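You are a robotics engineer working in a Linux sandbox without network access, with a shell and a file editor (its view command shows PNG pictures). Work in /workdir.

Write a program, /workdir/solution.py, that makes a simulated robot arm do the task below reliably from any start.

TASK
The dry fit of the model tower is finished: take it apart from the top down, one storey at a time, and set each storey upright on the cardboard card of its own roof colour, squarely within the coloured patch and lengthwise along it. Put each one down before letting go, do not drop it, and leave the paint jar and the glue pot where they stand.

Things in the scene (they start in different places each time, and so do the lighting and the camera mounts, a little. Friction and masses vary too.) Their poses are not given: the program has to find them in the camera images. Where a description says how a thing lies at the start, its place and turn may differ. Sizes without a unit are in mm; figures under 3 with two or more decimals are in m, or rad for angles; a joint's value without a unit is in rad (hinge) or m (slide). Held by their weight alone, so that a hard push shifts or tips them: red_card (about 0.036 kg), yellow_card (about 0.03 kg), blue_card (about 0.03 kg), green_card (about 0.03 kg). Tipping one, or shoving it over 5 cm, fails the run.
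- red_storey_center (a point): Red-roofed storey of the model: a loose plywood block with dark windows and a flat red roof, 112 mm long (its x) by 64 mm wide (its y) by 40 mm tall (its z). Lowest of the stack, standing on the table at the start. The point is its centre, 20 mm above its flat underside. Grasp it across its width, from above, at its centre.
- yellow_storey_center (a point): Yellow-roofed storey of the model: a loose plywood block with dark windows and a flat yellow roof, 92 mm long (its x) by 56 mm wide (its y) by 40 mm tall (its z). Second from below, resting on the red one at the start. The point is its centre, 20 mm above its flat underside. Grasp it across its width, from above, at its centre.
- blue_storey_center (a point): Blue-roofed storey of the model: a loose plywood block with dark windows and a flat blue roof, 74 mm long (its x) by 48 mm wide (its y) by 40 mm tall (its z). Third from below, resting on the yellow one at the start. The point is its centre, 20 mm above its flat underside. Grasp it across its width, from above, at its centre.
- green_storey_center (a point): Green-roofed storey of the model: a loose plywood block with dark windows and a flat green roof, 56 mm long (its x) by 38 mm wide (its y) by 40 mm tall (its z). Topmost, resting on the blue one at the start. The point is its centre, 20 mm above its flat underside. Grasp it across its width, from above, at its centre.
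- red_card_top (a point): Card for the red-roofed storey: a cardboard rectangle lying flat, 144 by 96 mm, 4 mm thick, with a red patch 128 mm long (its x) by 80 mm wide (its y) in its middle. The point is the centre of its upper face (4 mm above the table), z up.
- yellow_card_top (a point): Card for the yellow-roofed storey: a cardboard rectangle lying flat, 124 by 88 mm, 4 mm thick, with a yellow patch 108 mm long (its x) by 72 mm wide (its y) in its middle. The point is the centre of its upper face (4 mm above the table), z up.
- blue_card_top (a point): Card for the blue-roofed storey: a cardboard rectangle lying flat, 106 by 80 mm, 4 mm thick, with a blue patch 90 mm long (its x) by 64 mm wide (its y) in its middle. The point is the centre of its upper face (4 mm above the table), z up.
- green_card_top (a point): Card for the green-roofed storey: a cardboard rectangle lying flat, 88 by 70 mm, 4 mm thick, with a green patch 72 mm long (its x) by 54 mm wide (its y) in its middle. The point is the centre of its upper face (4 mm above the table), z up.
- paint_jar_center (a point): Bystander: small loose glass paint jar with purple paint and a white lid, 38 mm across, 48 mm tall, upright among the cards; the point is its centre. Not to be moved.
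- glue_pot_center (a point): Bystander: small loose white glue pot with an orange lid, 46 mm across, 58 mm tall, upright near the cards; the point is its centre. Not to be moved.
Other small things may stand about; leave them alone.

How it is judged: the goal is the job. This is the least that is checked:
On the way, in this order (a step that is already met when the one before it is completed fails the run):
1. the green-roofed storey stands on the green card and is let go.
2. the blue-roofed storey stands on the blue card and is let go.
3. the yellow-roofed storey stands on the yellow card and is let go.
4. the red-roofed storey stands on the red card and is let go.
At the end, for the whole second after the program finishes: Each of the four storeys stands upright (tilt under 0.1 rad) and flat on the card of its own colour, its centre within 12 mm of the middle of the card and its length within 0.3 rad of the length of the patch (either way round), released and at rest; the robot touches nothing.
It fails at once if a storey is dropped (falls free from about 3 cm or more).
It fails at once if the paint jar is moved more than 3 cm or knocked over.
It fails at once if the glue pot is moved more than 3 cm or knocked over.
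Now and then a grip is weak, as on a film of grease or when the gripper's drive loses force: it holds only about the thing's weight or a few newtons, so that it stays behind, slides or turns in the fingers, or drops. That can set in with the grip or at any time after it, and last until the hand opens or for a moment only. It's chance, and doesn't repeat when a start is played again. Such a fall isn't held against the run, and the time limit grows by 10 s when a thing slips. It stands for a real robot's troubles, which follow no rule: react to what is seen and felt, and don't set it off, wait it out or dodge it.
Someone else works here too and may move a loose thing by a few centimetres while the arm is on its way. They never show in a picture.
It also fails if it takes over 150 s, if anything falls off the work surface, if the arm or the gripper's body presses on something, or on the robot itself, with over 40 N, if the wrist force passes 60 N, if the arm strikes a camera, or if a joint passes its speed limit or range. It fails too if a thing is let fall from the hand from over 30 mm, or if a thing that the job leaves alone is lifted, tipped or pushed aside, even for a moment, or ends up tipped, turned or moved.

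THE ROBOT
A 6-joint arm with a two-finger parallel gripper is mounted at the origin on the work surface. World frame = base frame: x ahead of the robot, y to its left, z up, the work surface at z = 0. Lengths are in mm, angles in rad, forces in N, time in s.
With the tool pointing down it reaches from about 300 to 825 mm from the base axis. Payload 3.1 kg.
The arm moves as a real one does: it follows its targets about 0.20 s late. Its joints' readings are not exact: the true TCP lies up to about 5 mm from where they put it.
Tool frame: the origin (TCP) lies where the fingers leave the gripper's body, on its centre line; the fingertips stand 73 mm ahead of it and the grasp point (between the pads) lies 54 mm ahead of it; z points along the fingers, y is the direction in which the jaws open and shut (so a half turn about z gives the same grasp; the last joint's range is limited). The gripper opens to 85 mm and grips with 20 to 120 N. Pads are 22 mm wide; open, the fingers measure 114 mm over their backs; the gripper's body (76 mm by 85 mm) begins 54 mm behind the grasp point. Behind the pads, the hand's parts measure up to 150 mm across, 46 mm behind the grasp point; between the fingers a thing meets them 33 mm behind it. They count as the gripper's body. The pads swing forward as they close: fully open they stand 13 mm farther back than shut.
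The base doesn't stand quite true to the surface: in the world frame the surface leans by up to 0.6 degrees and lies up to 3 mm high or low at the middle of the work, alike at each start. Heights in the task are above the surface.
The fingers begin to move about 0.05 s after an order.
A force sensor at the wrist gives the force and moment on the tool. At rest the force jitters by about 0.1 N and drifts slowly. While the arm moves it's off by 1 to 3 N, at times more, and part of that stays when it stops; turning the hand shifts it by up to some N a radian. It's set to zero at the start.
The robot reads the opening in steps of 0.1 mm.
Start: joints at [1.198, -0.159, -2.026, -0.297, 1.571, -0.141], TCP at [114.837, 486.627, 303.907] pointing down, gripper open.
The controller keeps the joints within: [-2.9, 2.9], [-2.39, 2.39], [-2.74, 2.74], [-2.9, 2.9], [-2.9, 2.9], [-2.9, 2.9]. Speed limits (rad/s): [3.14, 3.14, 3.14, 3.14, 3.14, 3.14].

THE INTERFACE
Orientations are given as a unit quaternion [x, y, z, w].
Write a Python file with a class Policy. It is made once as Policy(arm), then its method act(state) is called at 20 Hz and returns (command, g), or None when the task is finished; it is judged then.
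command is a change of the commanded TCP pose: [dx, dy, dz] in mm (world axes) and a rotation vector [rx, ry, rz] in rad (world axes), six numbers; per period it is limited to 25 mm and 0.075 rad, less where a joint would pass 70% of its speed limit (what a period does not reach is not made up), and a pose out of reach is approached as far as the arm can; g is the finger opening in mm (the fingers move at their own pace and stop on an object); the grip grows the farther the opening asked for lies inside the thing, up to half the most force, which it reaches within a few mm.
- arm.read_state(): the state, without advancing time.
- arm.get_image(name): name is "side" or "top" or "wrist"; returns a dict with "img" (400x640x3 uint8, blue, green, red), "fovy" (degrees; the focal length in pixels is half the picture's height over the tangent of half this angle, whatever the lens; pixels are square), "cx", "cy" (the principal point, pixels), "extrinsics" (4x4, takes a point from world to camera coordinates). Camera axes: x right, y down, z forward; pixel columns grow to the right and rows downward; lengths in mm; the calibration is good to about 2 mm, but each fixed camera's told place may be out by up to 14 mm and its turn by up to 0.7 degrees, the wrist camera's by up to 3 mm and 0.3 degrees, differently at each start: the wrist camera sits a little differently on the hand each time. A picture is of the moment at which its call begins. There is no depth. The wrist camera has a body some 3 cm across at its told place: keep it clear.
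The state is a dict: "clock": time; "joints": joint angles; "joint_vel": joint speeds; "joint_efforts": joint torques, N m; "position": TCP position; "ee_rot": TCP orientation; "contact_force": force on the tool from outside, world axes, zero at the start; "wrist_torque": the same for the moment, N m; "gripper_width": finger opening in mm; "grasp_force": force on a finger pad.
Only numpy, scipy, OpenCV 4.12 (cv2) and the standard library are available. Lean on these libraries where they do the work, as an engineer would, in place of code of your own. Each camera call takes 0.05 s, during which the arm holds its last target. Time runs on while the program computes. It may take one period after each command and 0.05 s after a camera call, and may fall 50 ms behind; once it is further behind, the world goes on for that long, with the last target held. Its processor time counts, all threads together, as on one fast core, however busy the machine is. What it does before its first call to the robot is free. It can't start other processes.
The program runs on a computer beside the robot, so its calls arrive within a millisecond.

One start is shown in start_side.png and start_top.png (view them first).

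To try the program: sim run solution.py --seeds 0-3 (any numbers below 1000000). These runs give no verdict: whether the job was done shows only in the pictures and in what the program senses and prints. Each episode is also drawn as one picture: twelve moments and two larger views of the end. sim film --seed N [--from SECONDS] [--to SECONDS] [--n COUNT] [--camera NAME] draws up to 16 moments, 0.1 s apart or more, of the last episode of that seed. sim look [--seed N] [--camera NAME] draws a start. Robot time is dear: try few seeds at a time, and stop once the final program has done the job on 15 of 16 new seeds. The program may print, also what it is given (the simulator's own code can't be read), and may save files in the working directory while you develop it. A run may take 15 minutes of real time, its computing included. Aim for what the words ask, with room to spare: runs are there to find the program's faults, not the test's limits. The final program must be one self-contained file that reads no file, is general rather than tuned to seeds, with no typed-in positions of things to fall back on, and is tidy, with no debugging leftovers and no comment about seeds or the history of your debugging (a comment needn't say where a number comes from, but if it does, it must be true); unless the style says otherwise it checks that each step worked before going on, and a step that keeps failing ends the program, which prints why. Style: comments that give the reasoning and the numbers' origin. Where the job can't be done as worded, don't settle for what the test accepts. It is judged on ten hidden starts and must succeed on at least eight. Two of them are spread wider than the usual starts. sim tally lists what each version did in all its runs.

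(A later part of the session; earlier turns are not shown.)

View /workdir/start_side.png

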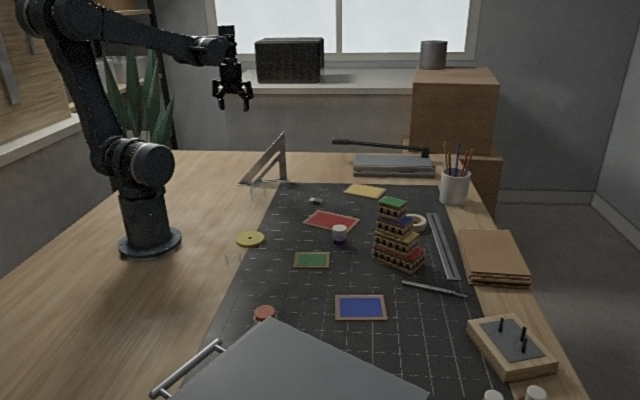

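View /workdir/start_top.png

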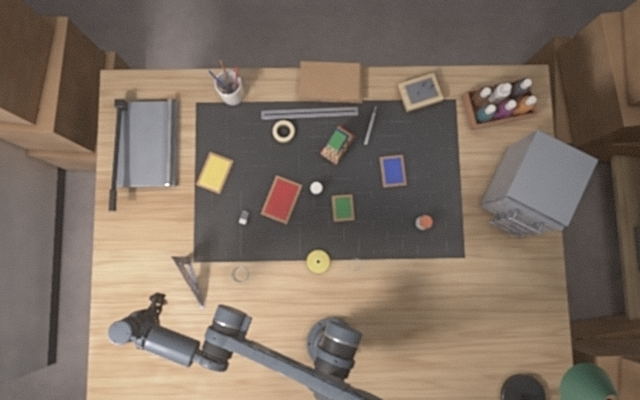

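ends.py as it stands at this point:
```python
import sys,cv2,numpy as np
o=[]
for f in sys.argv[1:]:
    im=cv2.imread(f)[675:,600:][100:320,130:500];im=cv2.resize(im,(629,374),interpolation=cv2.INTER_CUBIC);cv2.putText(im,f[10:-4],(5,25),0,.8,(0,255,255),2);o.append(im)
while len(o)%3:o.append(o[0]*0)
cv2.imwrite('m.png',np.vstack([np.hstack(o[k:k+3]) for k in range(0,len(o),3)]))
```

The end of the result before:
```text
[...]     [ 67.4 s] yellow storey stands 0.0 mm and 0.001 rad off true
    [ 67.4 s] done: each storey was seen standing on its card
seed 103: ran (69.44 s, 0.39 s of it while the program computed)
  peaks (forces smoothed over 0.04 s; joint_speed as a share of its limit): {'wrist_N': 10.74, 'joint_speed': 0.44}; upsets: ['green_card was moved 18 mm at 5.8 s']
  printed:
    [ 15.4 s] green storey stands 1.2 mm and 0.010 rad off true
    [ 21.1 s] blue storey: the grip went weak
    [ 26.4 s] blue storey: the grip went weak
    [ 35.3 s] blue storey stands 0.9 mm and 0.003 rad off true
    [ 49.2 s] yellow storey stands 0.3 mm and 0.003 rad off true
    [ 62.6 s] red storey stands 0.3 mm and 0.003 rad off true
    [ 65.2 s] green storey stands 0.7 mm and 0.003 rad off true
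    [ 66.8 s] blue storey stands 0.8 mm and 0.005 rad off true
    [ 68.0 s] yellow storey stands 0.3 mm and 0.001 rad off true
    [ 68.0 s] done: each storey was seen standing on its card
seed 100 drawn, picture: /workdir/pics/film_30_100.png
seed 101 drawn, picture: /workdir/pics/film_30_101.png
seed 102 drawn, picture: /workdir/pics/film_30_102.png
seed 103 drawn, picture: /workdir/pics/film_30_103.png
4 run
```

```bash
cd /workdir; sim run solution.py --seeds 104-109 | tee f2.txt
```

```text
seed 104: ran (77.71 s, 0.41 s of it while the program computed)
  peaks (forces smoothed over 0.04 s; joint_speed as a share of its limit): {'wrist_N': 8.6, 'joint_speed': 0.44}
  printed:
    [ 19.2 s] green storey stands 0.8 mm and 0.005 rad off true
    [ 34.1 s] blue storey stands 0.5 mm and 0.004 rad off true
    [ 48.9 s] yellow storey stands 0.5 mm and 0.001 rad off true
    [ 55.8 s] red storey: the grip went weak
    [ 69.4 s] red storey stands 0.3 mm and 0.001 rad off true
    [ 72.1 s] green storey stands 0.9 mm and 0.002 rad off true
    [ 74.8 s] blue storey stands 0.5 mm and 0.005 rad off true
    [ 76.4 s] yellow storey stands 0.2 mm and 0.004 rad off true
    [ 76.4 s] done: each storey was seen standing on its card
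seed 105: ran (64.93 s, 0.38 s of it while the program computed)
  peaks (forces smoothed over 0.04 s; joint_speed as a share of its limit): {'wrist_N': 10.86, 'joint_speed': 0.44}; upsets: ['green_card was moved 29 mm at 8.1 s']
  printed:
    [ 15.2 s] green storey stands 0.4 mm and 0.001 rad off true
    [ 29.7 s] blue storey stands 0.6 mm and 0.001 rad off true
    [ 43.7 s] yellow storey stands 0.7 mm and 0.001 rad off true
    [ 58.3 s] red storey stands 0.5 mm and 0.001 rad off true
    [ 59.4 s] green storey stands 0.4 mm and 0.003 rad off true
    [ 60.8 s] blue storey stands 0.4 mm and 0.000 rad off true
    [ 63.6 s] yellow storey stands 0.7 mm and 0.002 rad off true
    [ 63.6 s] done: each storey was seen standing on its card
seed 106: ran (70.88 s, 0.43 s of it while the program computed)
  peaks (forces smoothed over 0.04 s; joint_speed as a share of its limit): {'wrist_N': 8.56, 'joint_speed': 0.46}
  printed:
    [ 19.9 s] green storey stands 1.2 mm and 0.002 rad off true
    [ 33.6 s] blue storey stands 1.2 mm and 0.003 rad off true
    [ 47.7 s] yellow storey stands 0.9 mm and 0.003 rad off true
    [ 63.1 s] red storey stands 0.9 mm and 0.005 rad off true
    [ 64.8 s] green storey stands 1.7 mm and 0.027 rad off true
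    [ 66.9 s] blue storey stands 1.5 mm and 0.001 rad off true
    [ 69.5 s] yellow storey stands 0.9 mm and 0.004 rad off true
    [ 69.5 s] done: each storey was seen standing on its card
seed 107: ran (75.88 s, 0.33 s of it while the program computed)
  peaks (forces smoothed over 0.04 s; joint_speed as a share of its limit): {'wrist_N': 12.86, 'joint_speed': 0.46}
  printed:
    [  9.5 s] green storey: the grip went weak
    [ 23.7 s] green storey stands 0.6 mm and 0.006 rad off true
    [ 37.8 s] blue storey stands 0.4 mm and 0.001 rad off true
    [ 52.9 s] yellow storey stands 0.4 mm and 0.006 rad off true
    [ 69.0 s] red storey stands 1.0 mm and 0.011 rad off true
    [ 70.0 s] green storey stands 0.9 mm and 0.005 rad off true
    [ 72.5 s] blue storey stands 0.3 mm and 0.000 rad off true
    [ 74.5 s] yellow storey stands 0.4 mm and 0.006 rad off true
    [ 74.5 s] done: each storey was seen standing on its card
seed 108: ran (69.57 s, 0.32 s of it while the program computed)
  peaks (forces smoothed over 0.04 s; joint_speed as a share of its limit): {'wrist_N': 12.38, 'joint_speed': 0.46}; upsets: ['green_card was moved 27 mm at 5.2 s']
  printed:
    [  7.3 s] green storey: the grip went weak
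    [ 18.5 s] green storey stands 0.4 mm and 0.004 rad off true
    [ 32.0 s] blue storey stands 0.8 mm and 0.003 rad off true
    [ 46.3 s] yellow storey stands 0.2 mm and 0.003 rad off true
    [ 61.9 s] red storey stands 2.5 mm and 0.002 rad off true
    [ 64.2 s] green storey stands 0.6 mm and 0.019 rad off true
    [ 66.3 s] blue storey stands 1.0 mm and 0.006 rad off true
    [ 68.2 s] yellow storey stands 0.0 mm and 0.000 rad off true
    [ 68.2 s] done: each storey was seen standing on its card
seed 109: ran (71.72 s, 0.32 s of it while the program computed)
  peaks (forces smoothed over 0.04 s; joint_speed as a share of its limit): {'wrist_N': 10.38, 'joint_speed': 0.44}
  printed:
    [ 18.5 s] green storey stands 1.9 mm and 0.004 rad off true
    [ 24.4 s] blue storey: the grip went weak
    [ 32.8 s] blue storey stands 0.8 mm and 0.002 rad off true
    [ 48.5 s] yellow storey stands 0.8 mm and 0.000 rad off true
    [ 63.2 s] red storey stands 0.4 mm and 0.003 rad off true
    [ 65.9 s] green storey stands 1.8 mm and 0.013 rad off true
    [ 68.4 s] blue storey stands 0.7 mm and 0.002 rad off true
    [ 70.4 s] yellow storey stands 0.8 mm and 0.002 rad off true
    [ 70.4 s] done: each storey was seen standing on its card
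seed 104 drawn, picture: /workdir/pics/film_36_104.png
seed 105 drawn, picture: /workdir/pics/film_36_105.png
seed 106 drawn, picture: /workdir/pics/film_36_106.png
seed 107 drawn, picture: /workdir/pics/film_36_107.png
seed 108 drawn, picture: /workdir/pics/film_36_108.png
seed 109 drawn, picture: /workdir/pics/film_36_109.png
6 run
```

```bash
cd /workdir; sim run solution.py --seeds 110-115 | tee f3.txt; python3 ends.py $(ls pics/film_*_1[01][0-9].png)
```

View /workdir/m.png

```text
seed 110: ran (77.28 s, 0.28 s of it while the program computed)
  peaks (forces smoothed over 0.04 s; joint_speed as a share of its limit): {'wrist_N': 10.8, 'joint_speed': 0.47}
  printed:
    [ 18.4 s] green storey stands 1.8 mm and 0.004 rad off true
    [ 33.1 s] blue storey stands 0.6 mm and 0.003 rad off true
    [ 50.7 s] yellow storey stands 0.2 mm and 0.001 rad off true
    [ 66.5 s] red storey stands 0.5 mm and 0.007 rad off true
    [ 69.4 s] green storey stands 1.8 mm and 0.005 rad off true
    [ 70.9 s] blue storey stands 0.4 mm and 0.007 rad off true
    [ 75.9 s] yellow storey stands 0.4 mm and 0.001 rad off true
    [ 75.9 s] done: each storey was seen standing on its card
seed 111: ran (76.94 s, 0.34 s of it while the program computed)
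  peaks (forces smoothed over 0.04 s; joint_speed as a share of its limit): {'wrist_N': 10.13, 'joint_speed': 0.46}
  printed:
    [ 18.5 s] green storey stands 1.7 mm and 0.022 rad off true
    [ 33.1 s] blue storey stands 0.5 mm and 0.007 rad off true
    [ 48.3 s] yellow storey stands 0.1 mm and 0.003 rad off true
    [ 54.8 s] red storey: the grip went weak
    [ 69.7 s] red storey stands 1.1 mm and 0.001 rad off true
    [ 71.1 s] green storey stands 2.2 mm and 0.023 rad off true
    [ 72.7 s] blue storey stands 0.8 mm and 0.002 rad off true
    [ 75.6 s] yellow storey stands 0.2 mm and 0.003 rad off true
    [ 75.6 s] done: each storey was seen standing on its card
seed 112: ran (73.79 s, 0.44 s of it while the program computed)
  peaks (forces smoothed over 0.04 s; joint_speed as a share of its limit): {'wrist_N': 12.36, 'joint_speed': 0.45}
  printed:
    [ 16.4 s] green storey stands 0.2 mm and 0.001 rad off true
    [ 25.6 s] blue storey: the grip went weak
    [ 34.5 s] blue storey stands 0.5 mm and 0.005 rad off true
    [ 51.3 s] yellow storey stands 0.2 mm and 0.002 rad off true
    [ 66.3 s] red storey stands 1.8 mm and 0.001 rad off true
    [ 67.9 s] green storey stands 0.4 mm and 0.003 rad off true
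    [ 71.0 s] blue storey stands 0.6 mm and 0.009 rad off true
    [ 72.4 s] yellow storey stands 0.2 mm and 0.002 rad off true
    [ 72.4 s] done: each storey was seen standing on its card
seed 113: ran (64.9 s, 0.3 s of it while the program computed)
  peaks (forces smoothed over 0.04 s; joint_speed as a share of its limit): {'wrist_N': 12.74, 'joint_speed': 0.45}
  printed:
    [ 15.8 s] green storey stands 1.4 mm and 0.002 rad off true
    [ 30.3 s] blue storey stands 0.7 mm and 0.001 rad off true
    [ 43.8 s] yellow storey stands 0.4 mm and 0.003 rad off true
    [ 57.0 s] red storey stands 1.9 mm and 0.006 rad off true
    [ 59.0 s] green storey stands 1.7 mm and 0.006 rad off true
    [ 61.9 s] blue storey stands 0.6 mm and 0.000 rad off true
    [ 63.5 s] yellow storey stands 0.5 mm and 0.001 rad off true
    [ 63.5 s] done: each storey was seen standing on its card
seed 114: ran (74.03 s, 0.38 s of it while the program computed)
  peaks (forces smoothed over 0.04 s; joint_speed as a share of its limit): {'wrist_N': 12.65, 'joint_speed': 0.45}
  printed:
    [ 18.3 s] green storey stands 1.9 mm and 0.010 rad off true
    [ 34.3 s] blue storey stands 0.4 mm and 0.003 rad off true
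    [ 51.0 s] yellow storey stands 0.4 mm and 0.009 rad off true
    [ 66.9 s] red storey stands 0.6 mm and 0.001 rad off true
    [ 68.0 s] green storey stands 1.9 mm and 0.010 rad off true
    [ 69.9 s] blue storey stands 0.7 mm and 0.003 rad off true
    [ 72.7 s] yellow storey stands 0.4 mm and 0.006 rad off true
    [ 72.7 s] done: each storey was seen standing on its card
seed 115: ran (73.54 s, 0.34 s of it while the program computed)
  peaks (forces smoothed over 0.04 s; joint_speed as a share of its limit): {'wrist_N': 13.3, 'joint_speed': 0.45}
  printed:
    [ 17.9 s] green storey stands 0.8 mm and 0.008 rad off true
    [ 31.0 s] blue storey stands 0.7 mm and 0.006 rad off true
    [ 47.6 s] yellow storey stands 0.6 mm and 0.003 rad off true
    [ 62.5 s] red storey stands 0.5 mm and 0.001 rad off true
    [ 65.0 s] green storey stands 0.8 mm and 0.004 rad off true
    [ 65.7 s] blue storey stands 0.7 mm and 0.006 rad off true
    [ 72.2 s] yellow storey stands 0.7 mm and 0.002 rad off true
    [ 72.2 s] done: each storey was seen standing on its card
seed 110 drawn, picture: /workdir/pics/film_42_110.png
seed 111 drawn, picture: /workdir/pics/film_42_111.png
seed 112 drawn, picture: /workdir/pics/film_42_112.png
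seed 113 drawn, picture: /workdir/pics/film_42_113.png
seed 114 drawn, picture: /workdir/pics/film_42_114.png
seed 115 drawn, picture: /workdir/pics/film_42_115.png
6 run
```

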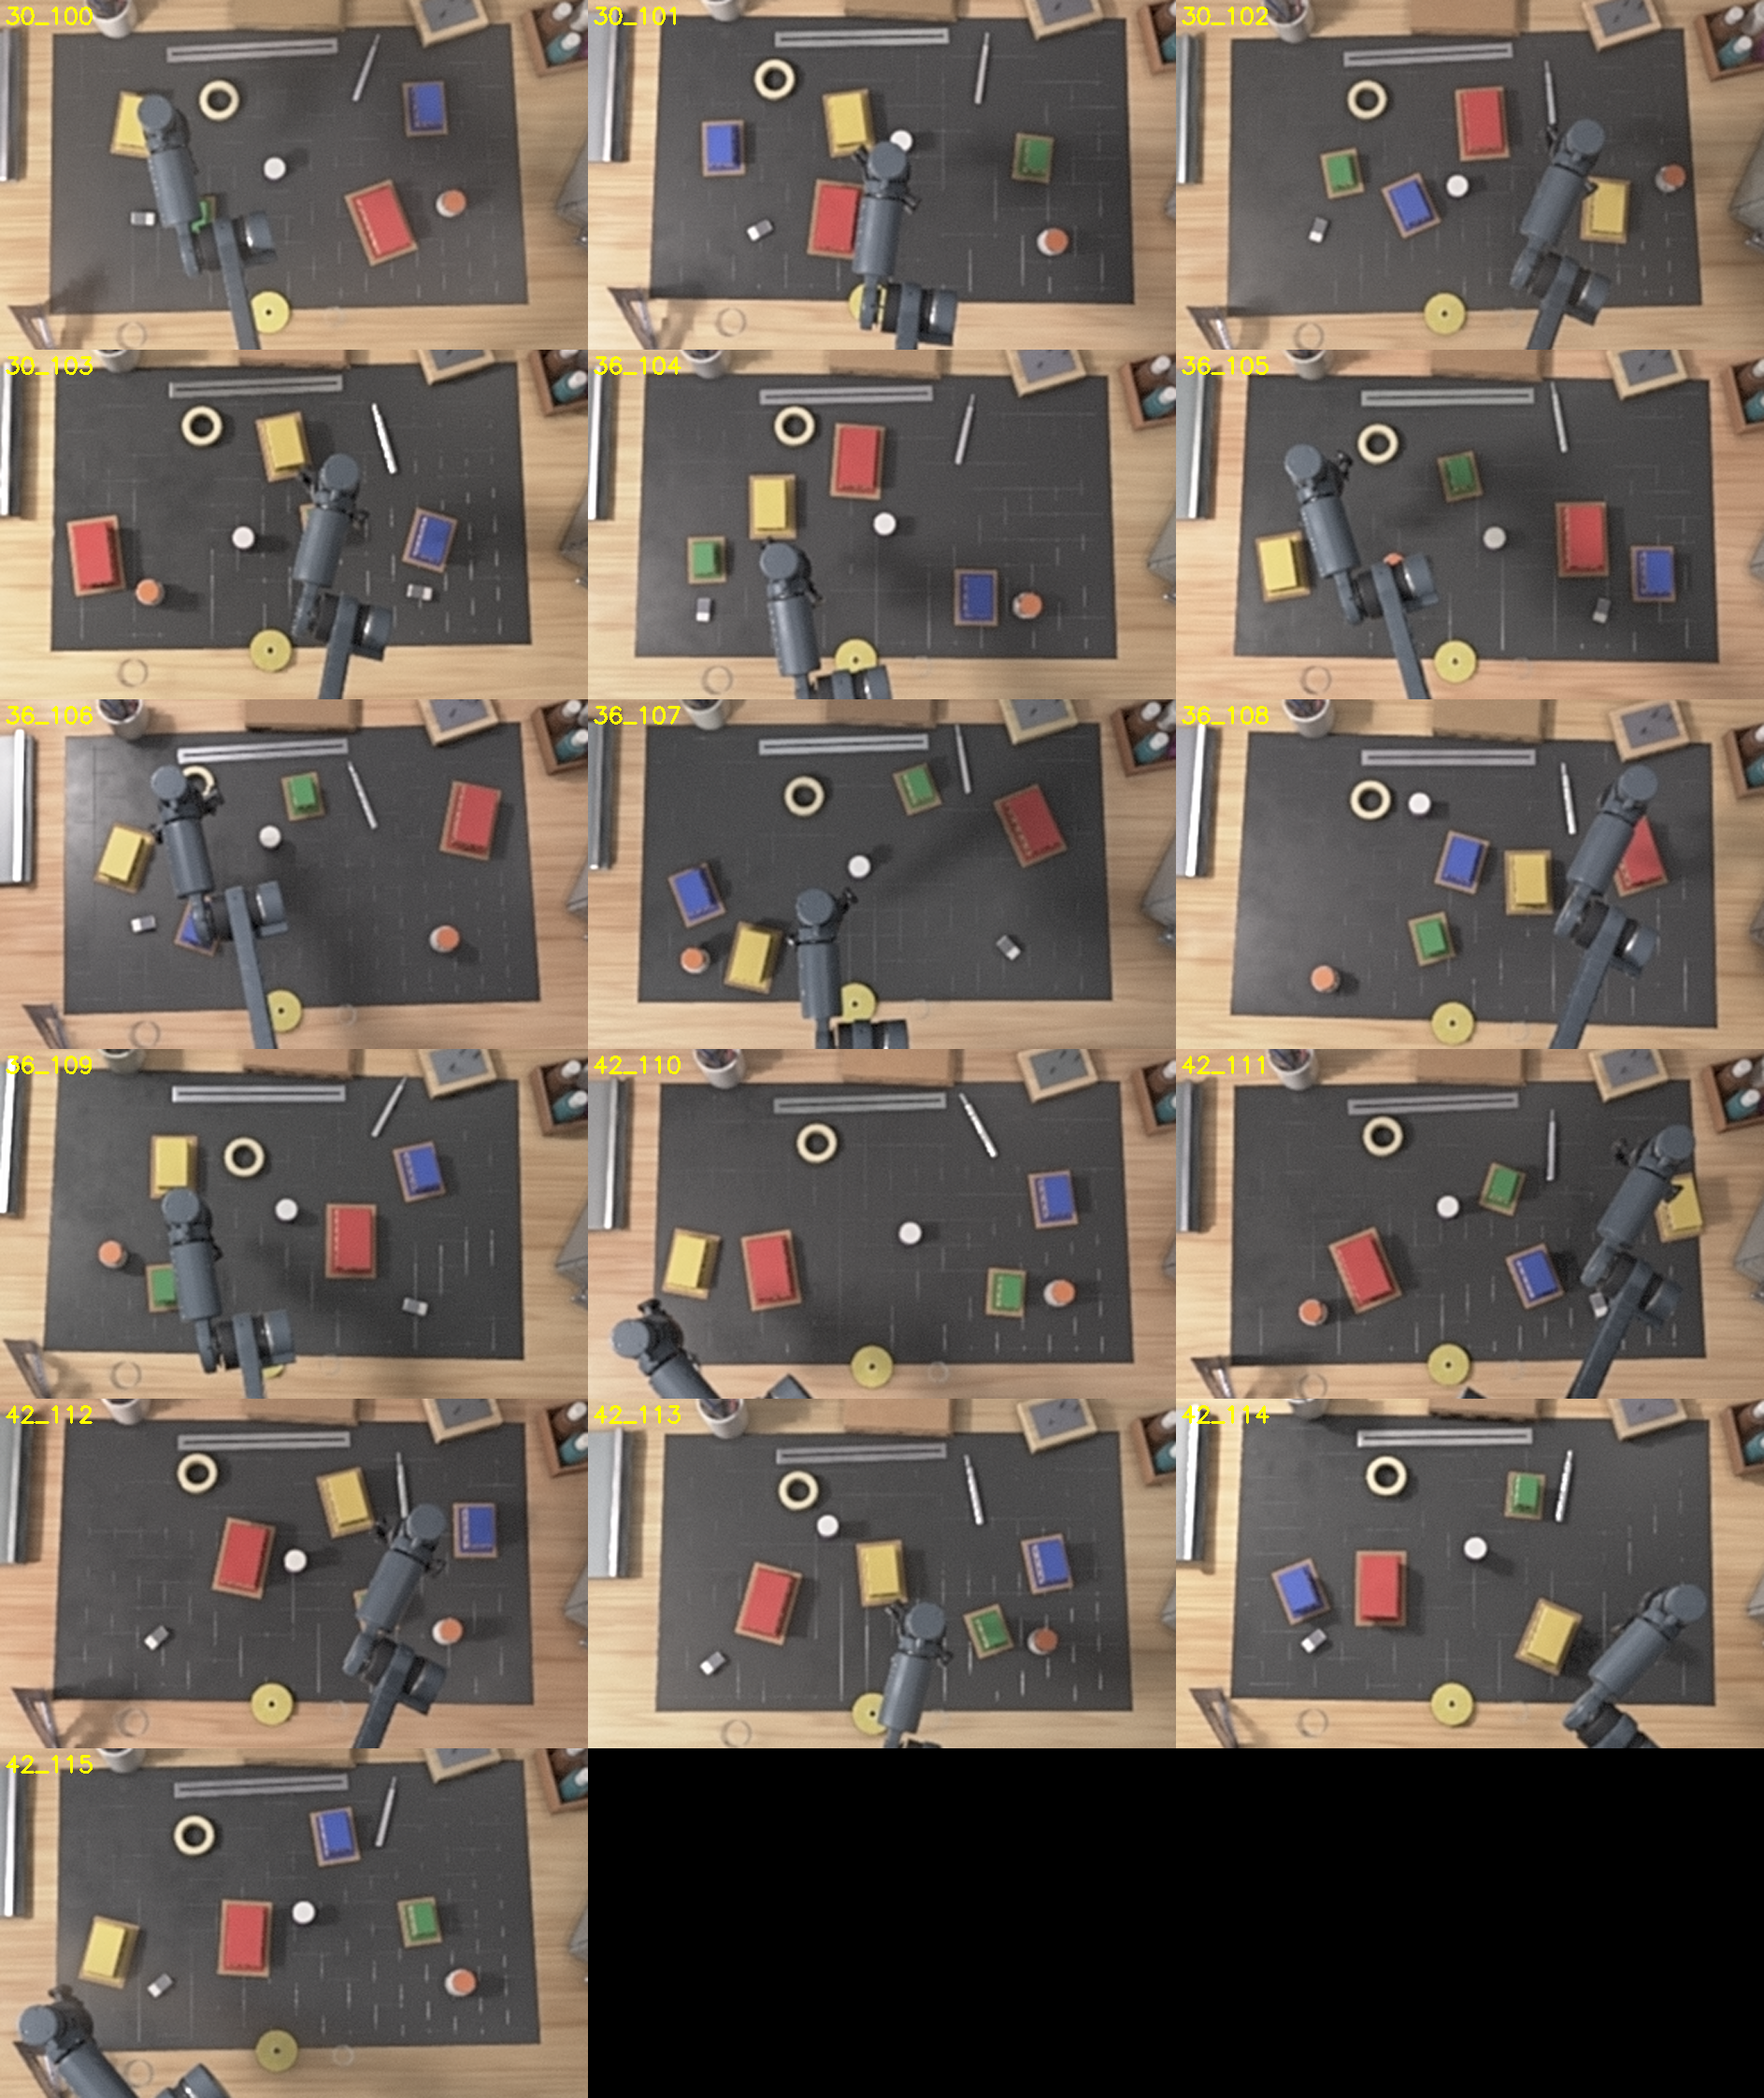

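```bash
cd /workdir; sim film --seed 110 --from 73 --to 77.2 --n 8 --camera side; sim film --seed 115 --from 69.5 --to 73.5 --n 8 --camera side; sim film --seed 110 --from 74.5 --to 77.2 --n 4 --camera wrist; ls -t pics | head -3
```

```text
picture: /workdir/pics/part_0_110.png
picture: /workdir/pics/part_1_115.png
picture: /workdir/pics/part_2_110.png
part_2_110.png
part_1_115.png
part_0_110.png
```

View /workdir/pics/part_0_110.png

View /workdir/pics/part_1_115.png

View /workdir/pics/part_2_110.png

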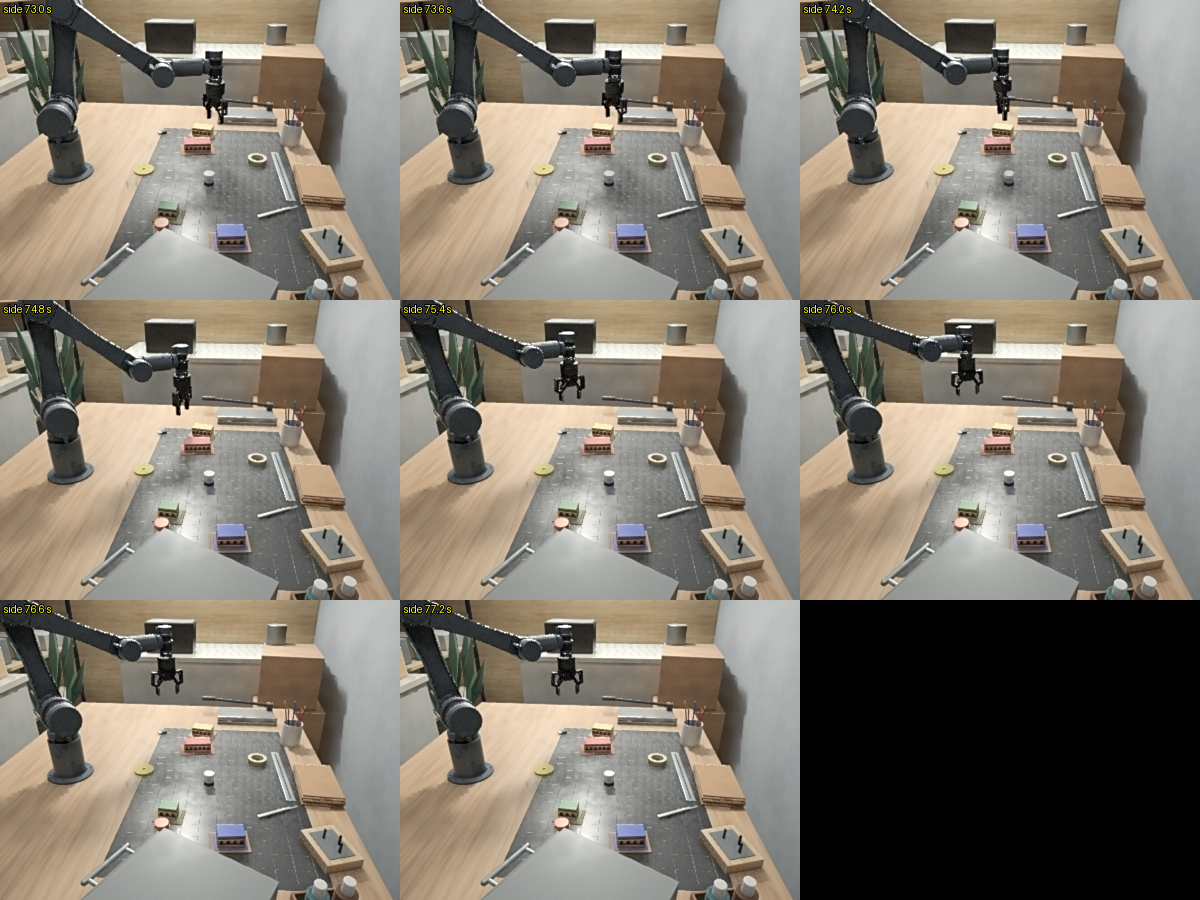

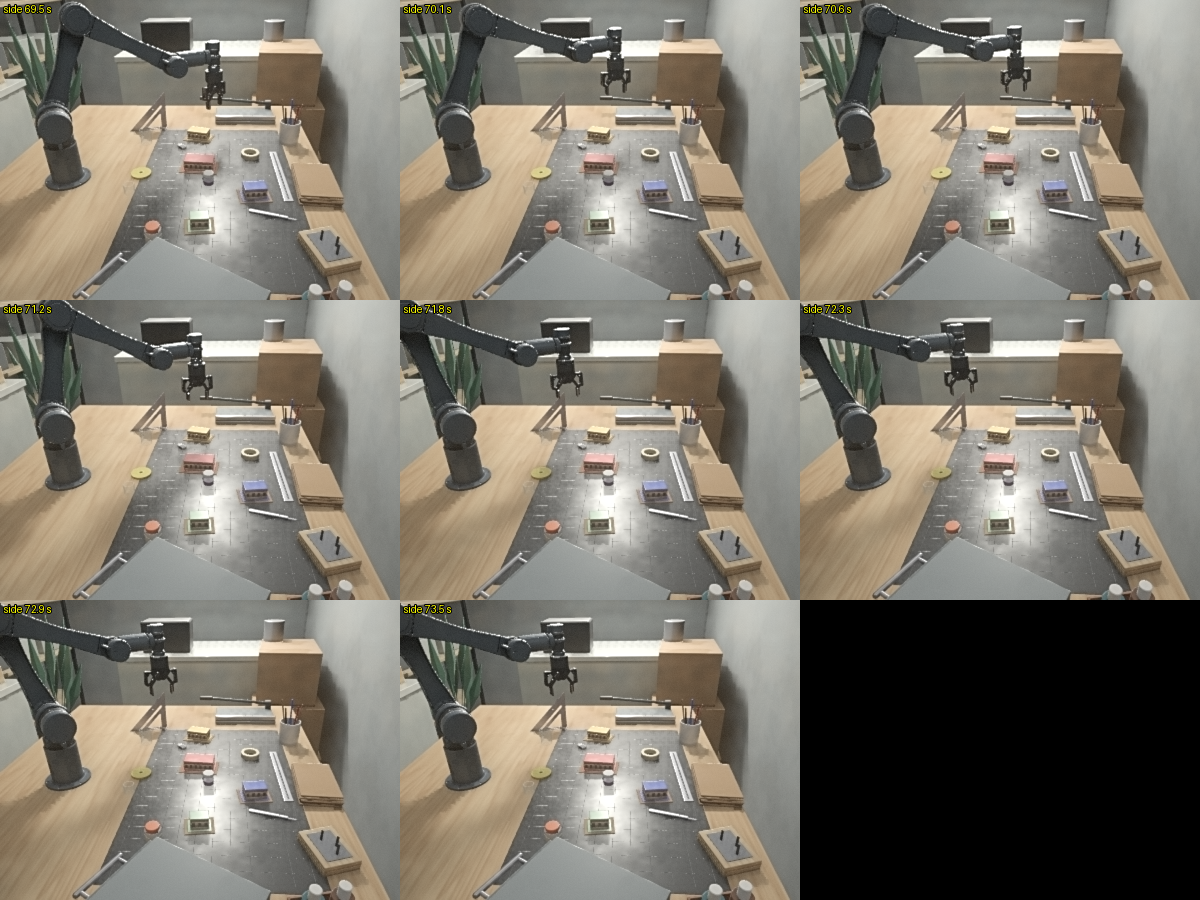

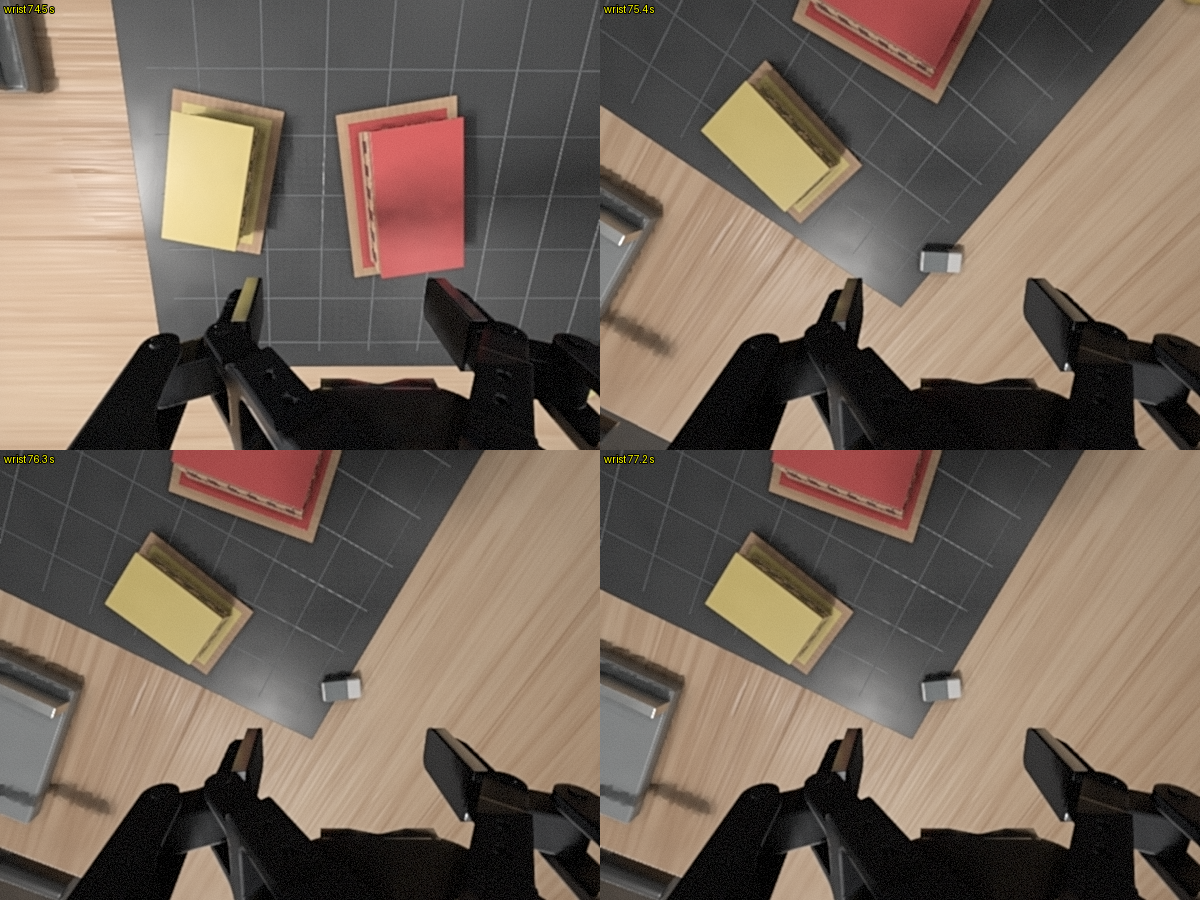

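```bash
cd /workdir; for s in $(seq 100 115); do sim film --seed $s --from 0 --to 200 --n 2 --camera top; done | tee fl.txt; python3 - <<'E'
import cv2,numpy as np
o=[]
for l in open('/workdir/fl.txt'):
    f=l.split()[-1];im=cv2.imread(f);h,w=im.shape[:2];a,b=im[:450,:600],im[:450,600:1200]
    ga,gb=(cv2.cvtColor(x,6) for x in(a,b))
    d=np.dstack([gb,gb,ga])[90:350,110:520];d=cv2.resize(d,(480,304));cv2.putText(d,f[-7:-4],(5,22),0,.7,(0,255,255),2);o.append(d)
print(h,w);cv2.imwrite('/workdir/m.png',np.vstack([np.hstack(o[k:k+4]) for k in range(0,16,4)]))
E
sim tally; md5sum solution.py; grep -n -i -E 'seed|debug|open\(' solution.py
```

View /workdir/m.png

```text
picture: /workdir/pics/part_3_100.png
picture: /workdir/pics/part_4_101.png
picture: /workdir/pics/part_5_102.png
picture: /workdir/pics/part_6_103.png
picture: /workdir/pics/part_7_104.png
picture: /workdir/pics/part_8_105.png
picture: /workdir/pics/part_9_106.png
picture: /workdir/pics/part_10_107.png
picture: /workdir/pics/part_11_108.png
picture: /workdir/pics/part_12_109.png
picture: /workdir/pics/part_13_110.png
picture: /workdir/pics/part_14_111.png
picture: /workdir/pics/part_15_112.png
picture: /workdir/pics/part_16_113.png
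picture: /workdir/pics/part_17_114.png
picture: /workdir/pics/part_18_115.png
450 1200
version 1, probe.py: 1 runs, on seeds 0; peak wrist force 3 N, highest fall 0 mm, largest shift of a thing to be left alone 0 mm
version 2, dev.py: 1 runs, on seeds 0; peak wrist force 12 N, highest fall 0 mm, largest shift of a thing to be left alone 0 mm
version 3, dev.py: 10 runs, on seeds 1-10; peak wrist force 11 N, highest fall 0 mm, largest shift of a thing to be left alone 0 mm
version 4, dev_drop.py: 2 runs, on seeds 11-12; peak wrist force 10 N, highest fall 62 mm, largest shift of a thing to be left alone 0 mm
version 5, dev_drop.py: 4 runs, on seeds 13-16; peak wrist force 11 N, highest fall 68 mm, largest shift of a thing to be left alone 17 mm
version 6, dev.py: 4 runs, on seeds 17-20; peak wrist force 11 N, highest fall 0 mm, largest shift of a thing to be left alone 0 mm
version 7, dev.py: 4 runs, on seeds 19,21-23; peak wrist force 10 N, highest fall 0 mm, largest shift of a thing to be left alone 0 mm
version 8, solution.py as it stands: 16 runs, on seeds 100-115; peak wrist force 13 N, highest fall 0 mm, largest shift of a thing to be left alone 0 mm
c7946ff4cad2cfecc8b7972fd753e7ec  solution.py
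```

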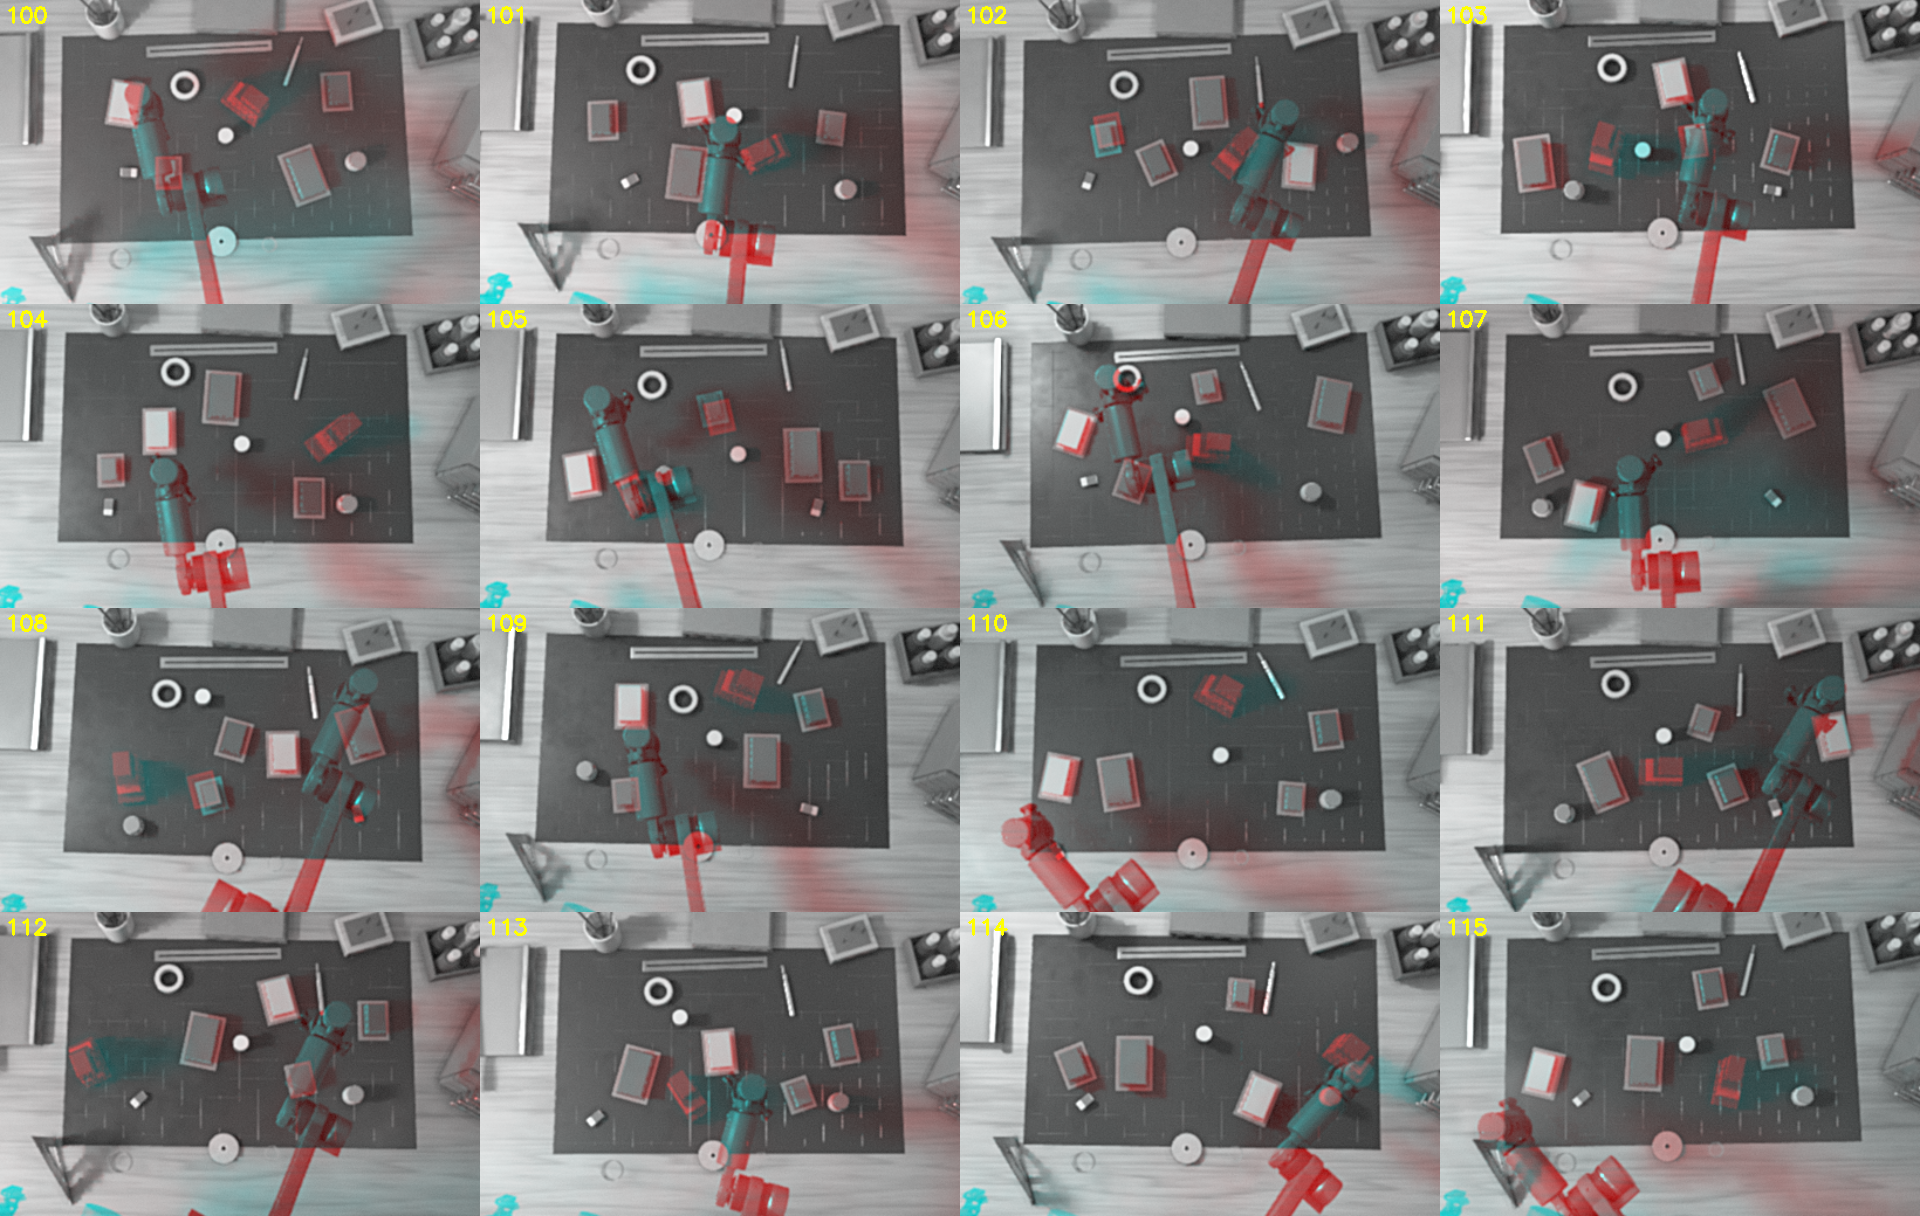

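```bash
cd /workdir; rm -rf d d2 __pycache__ a.py b.py cat.py ctl.py dbg.py dev.py dev_drop.py ends.py ev.py ev2.py ev3.py gf.py inj.py probe.py show.py st.py vis.py m.png m1.png m2.png t.txt f2.txt f3.txt fl.txt; ls; md5sum solution.py
```

```text
pics
solution.py
start_side.png
start_top.png
c7946ff4cad2cfecc8b7972fd753e7ec  solution.py
```

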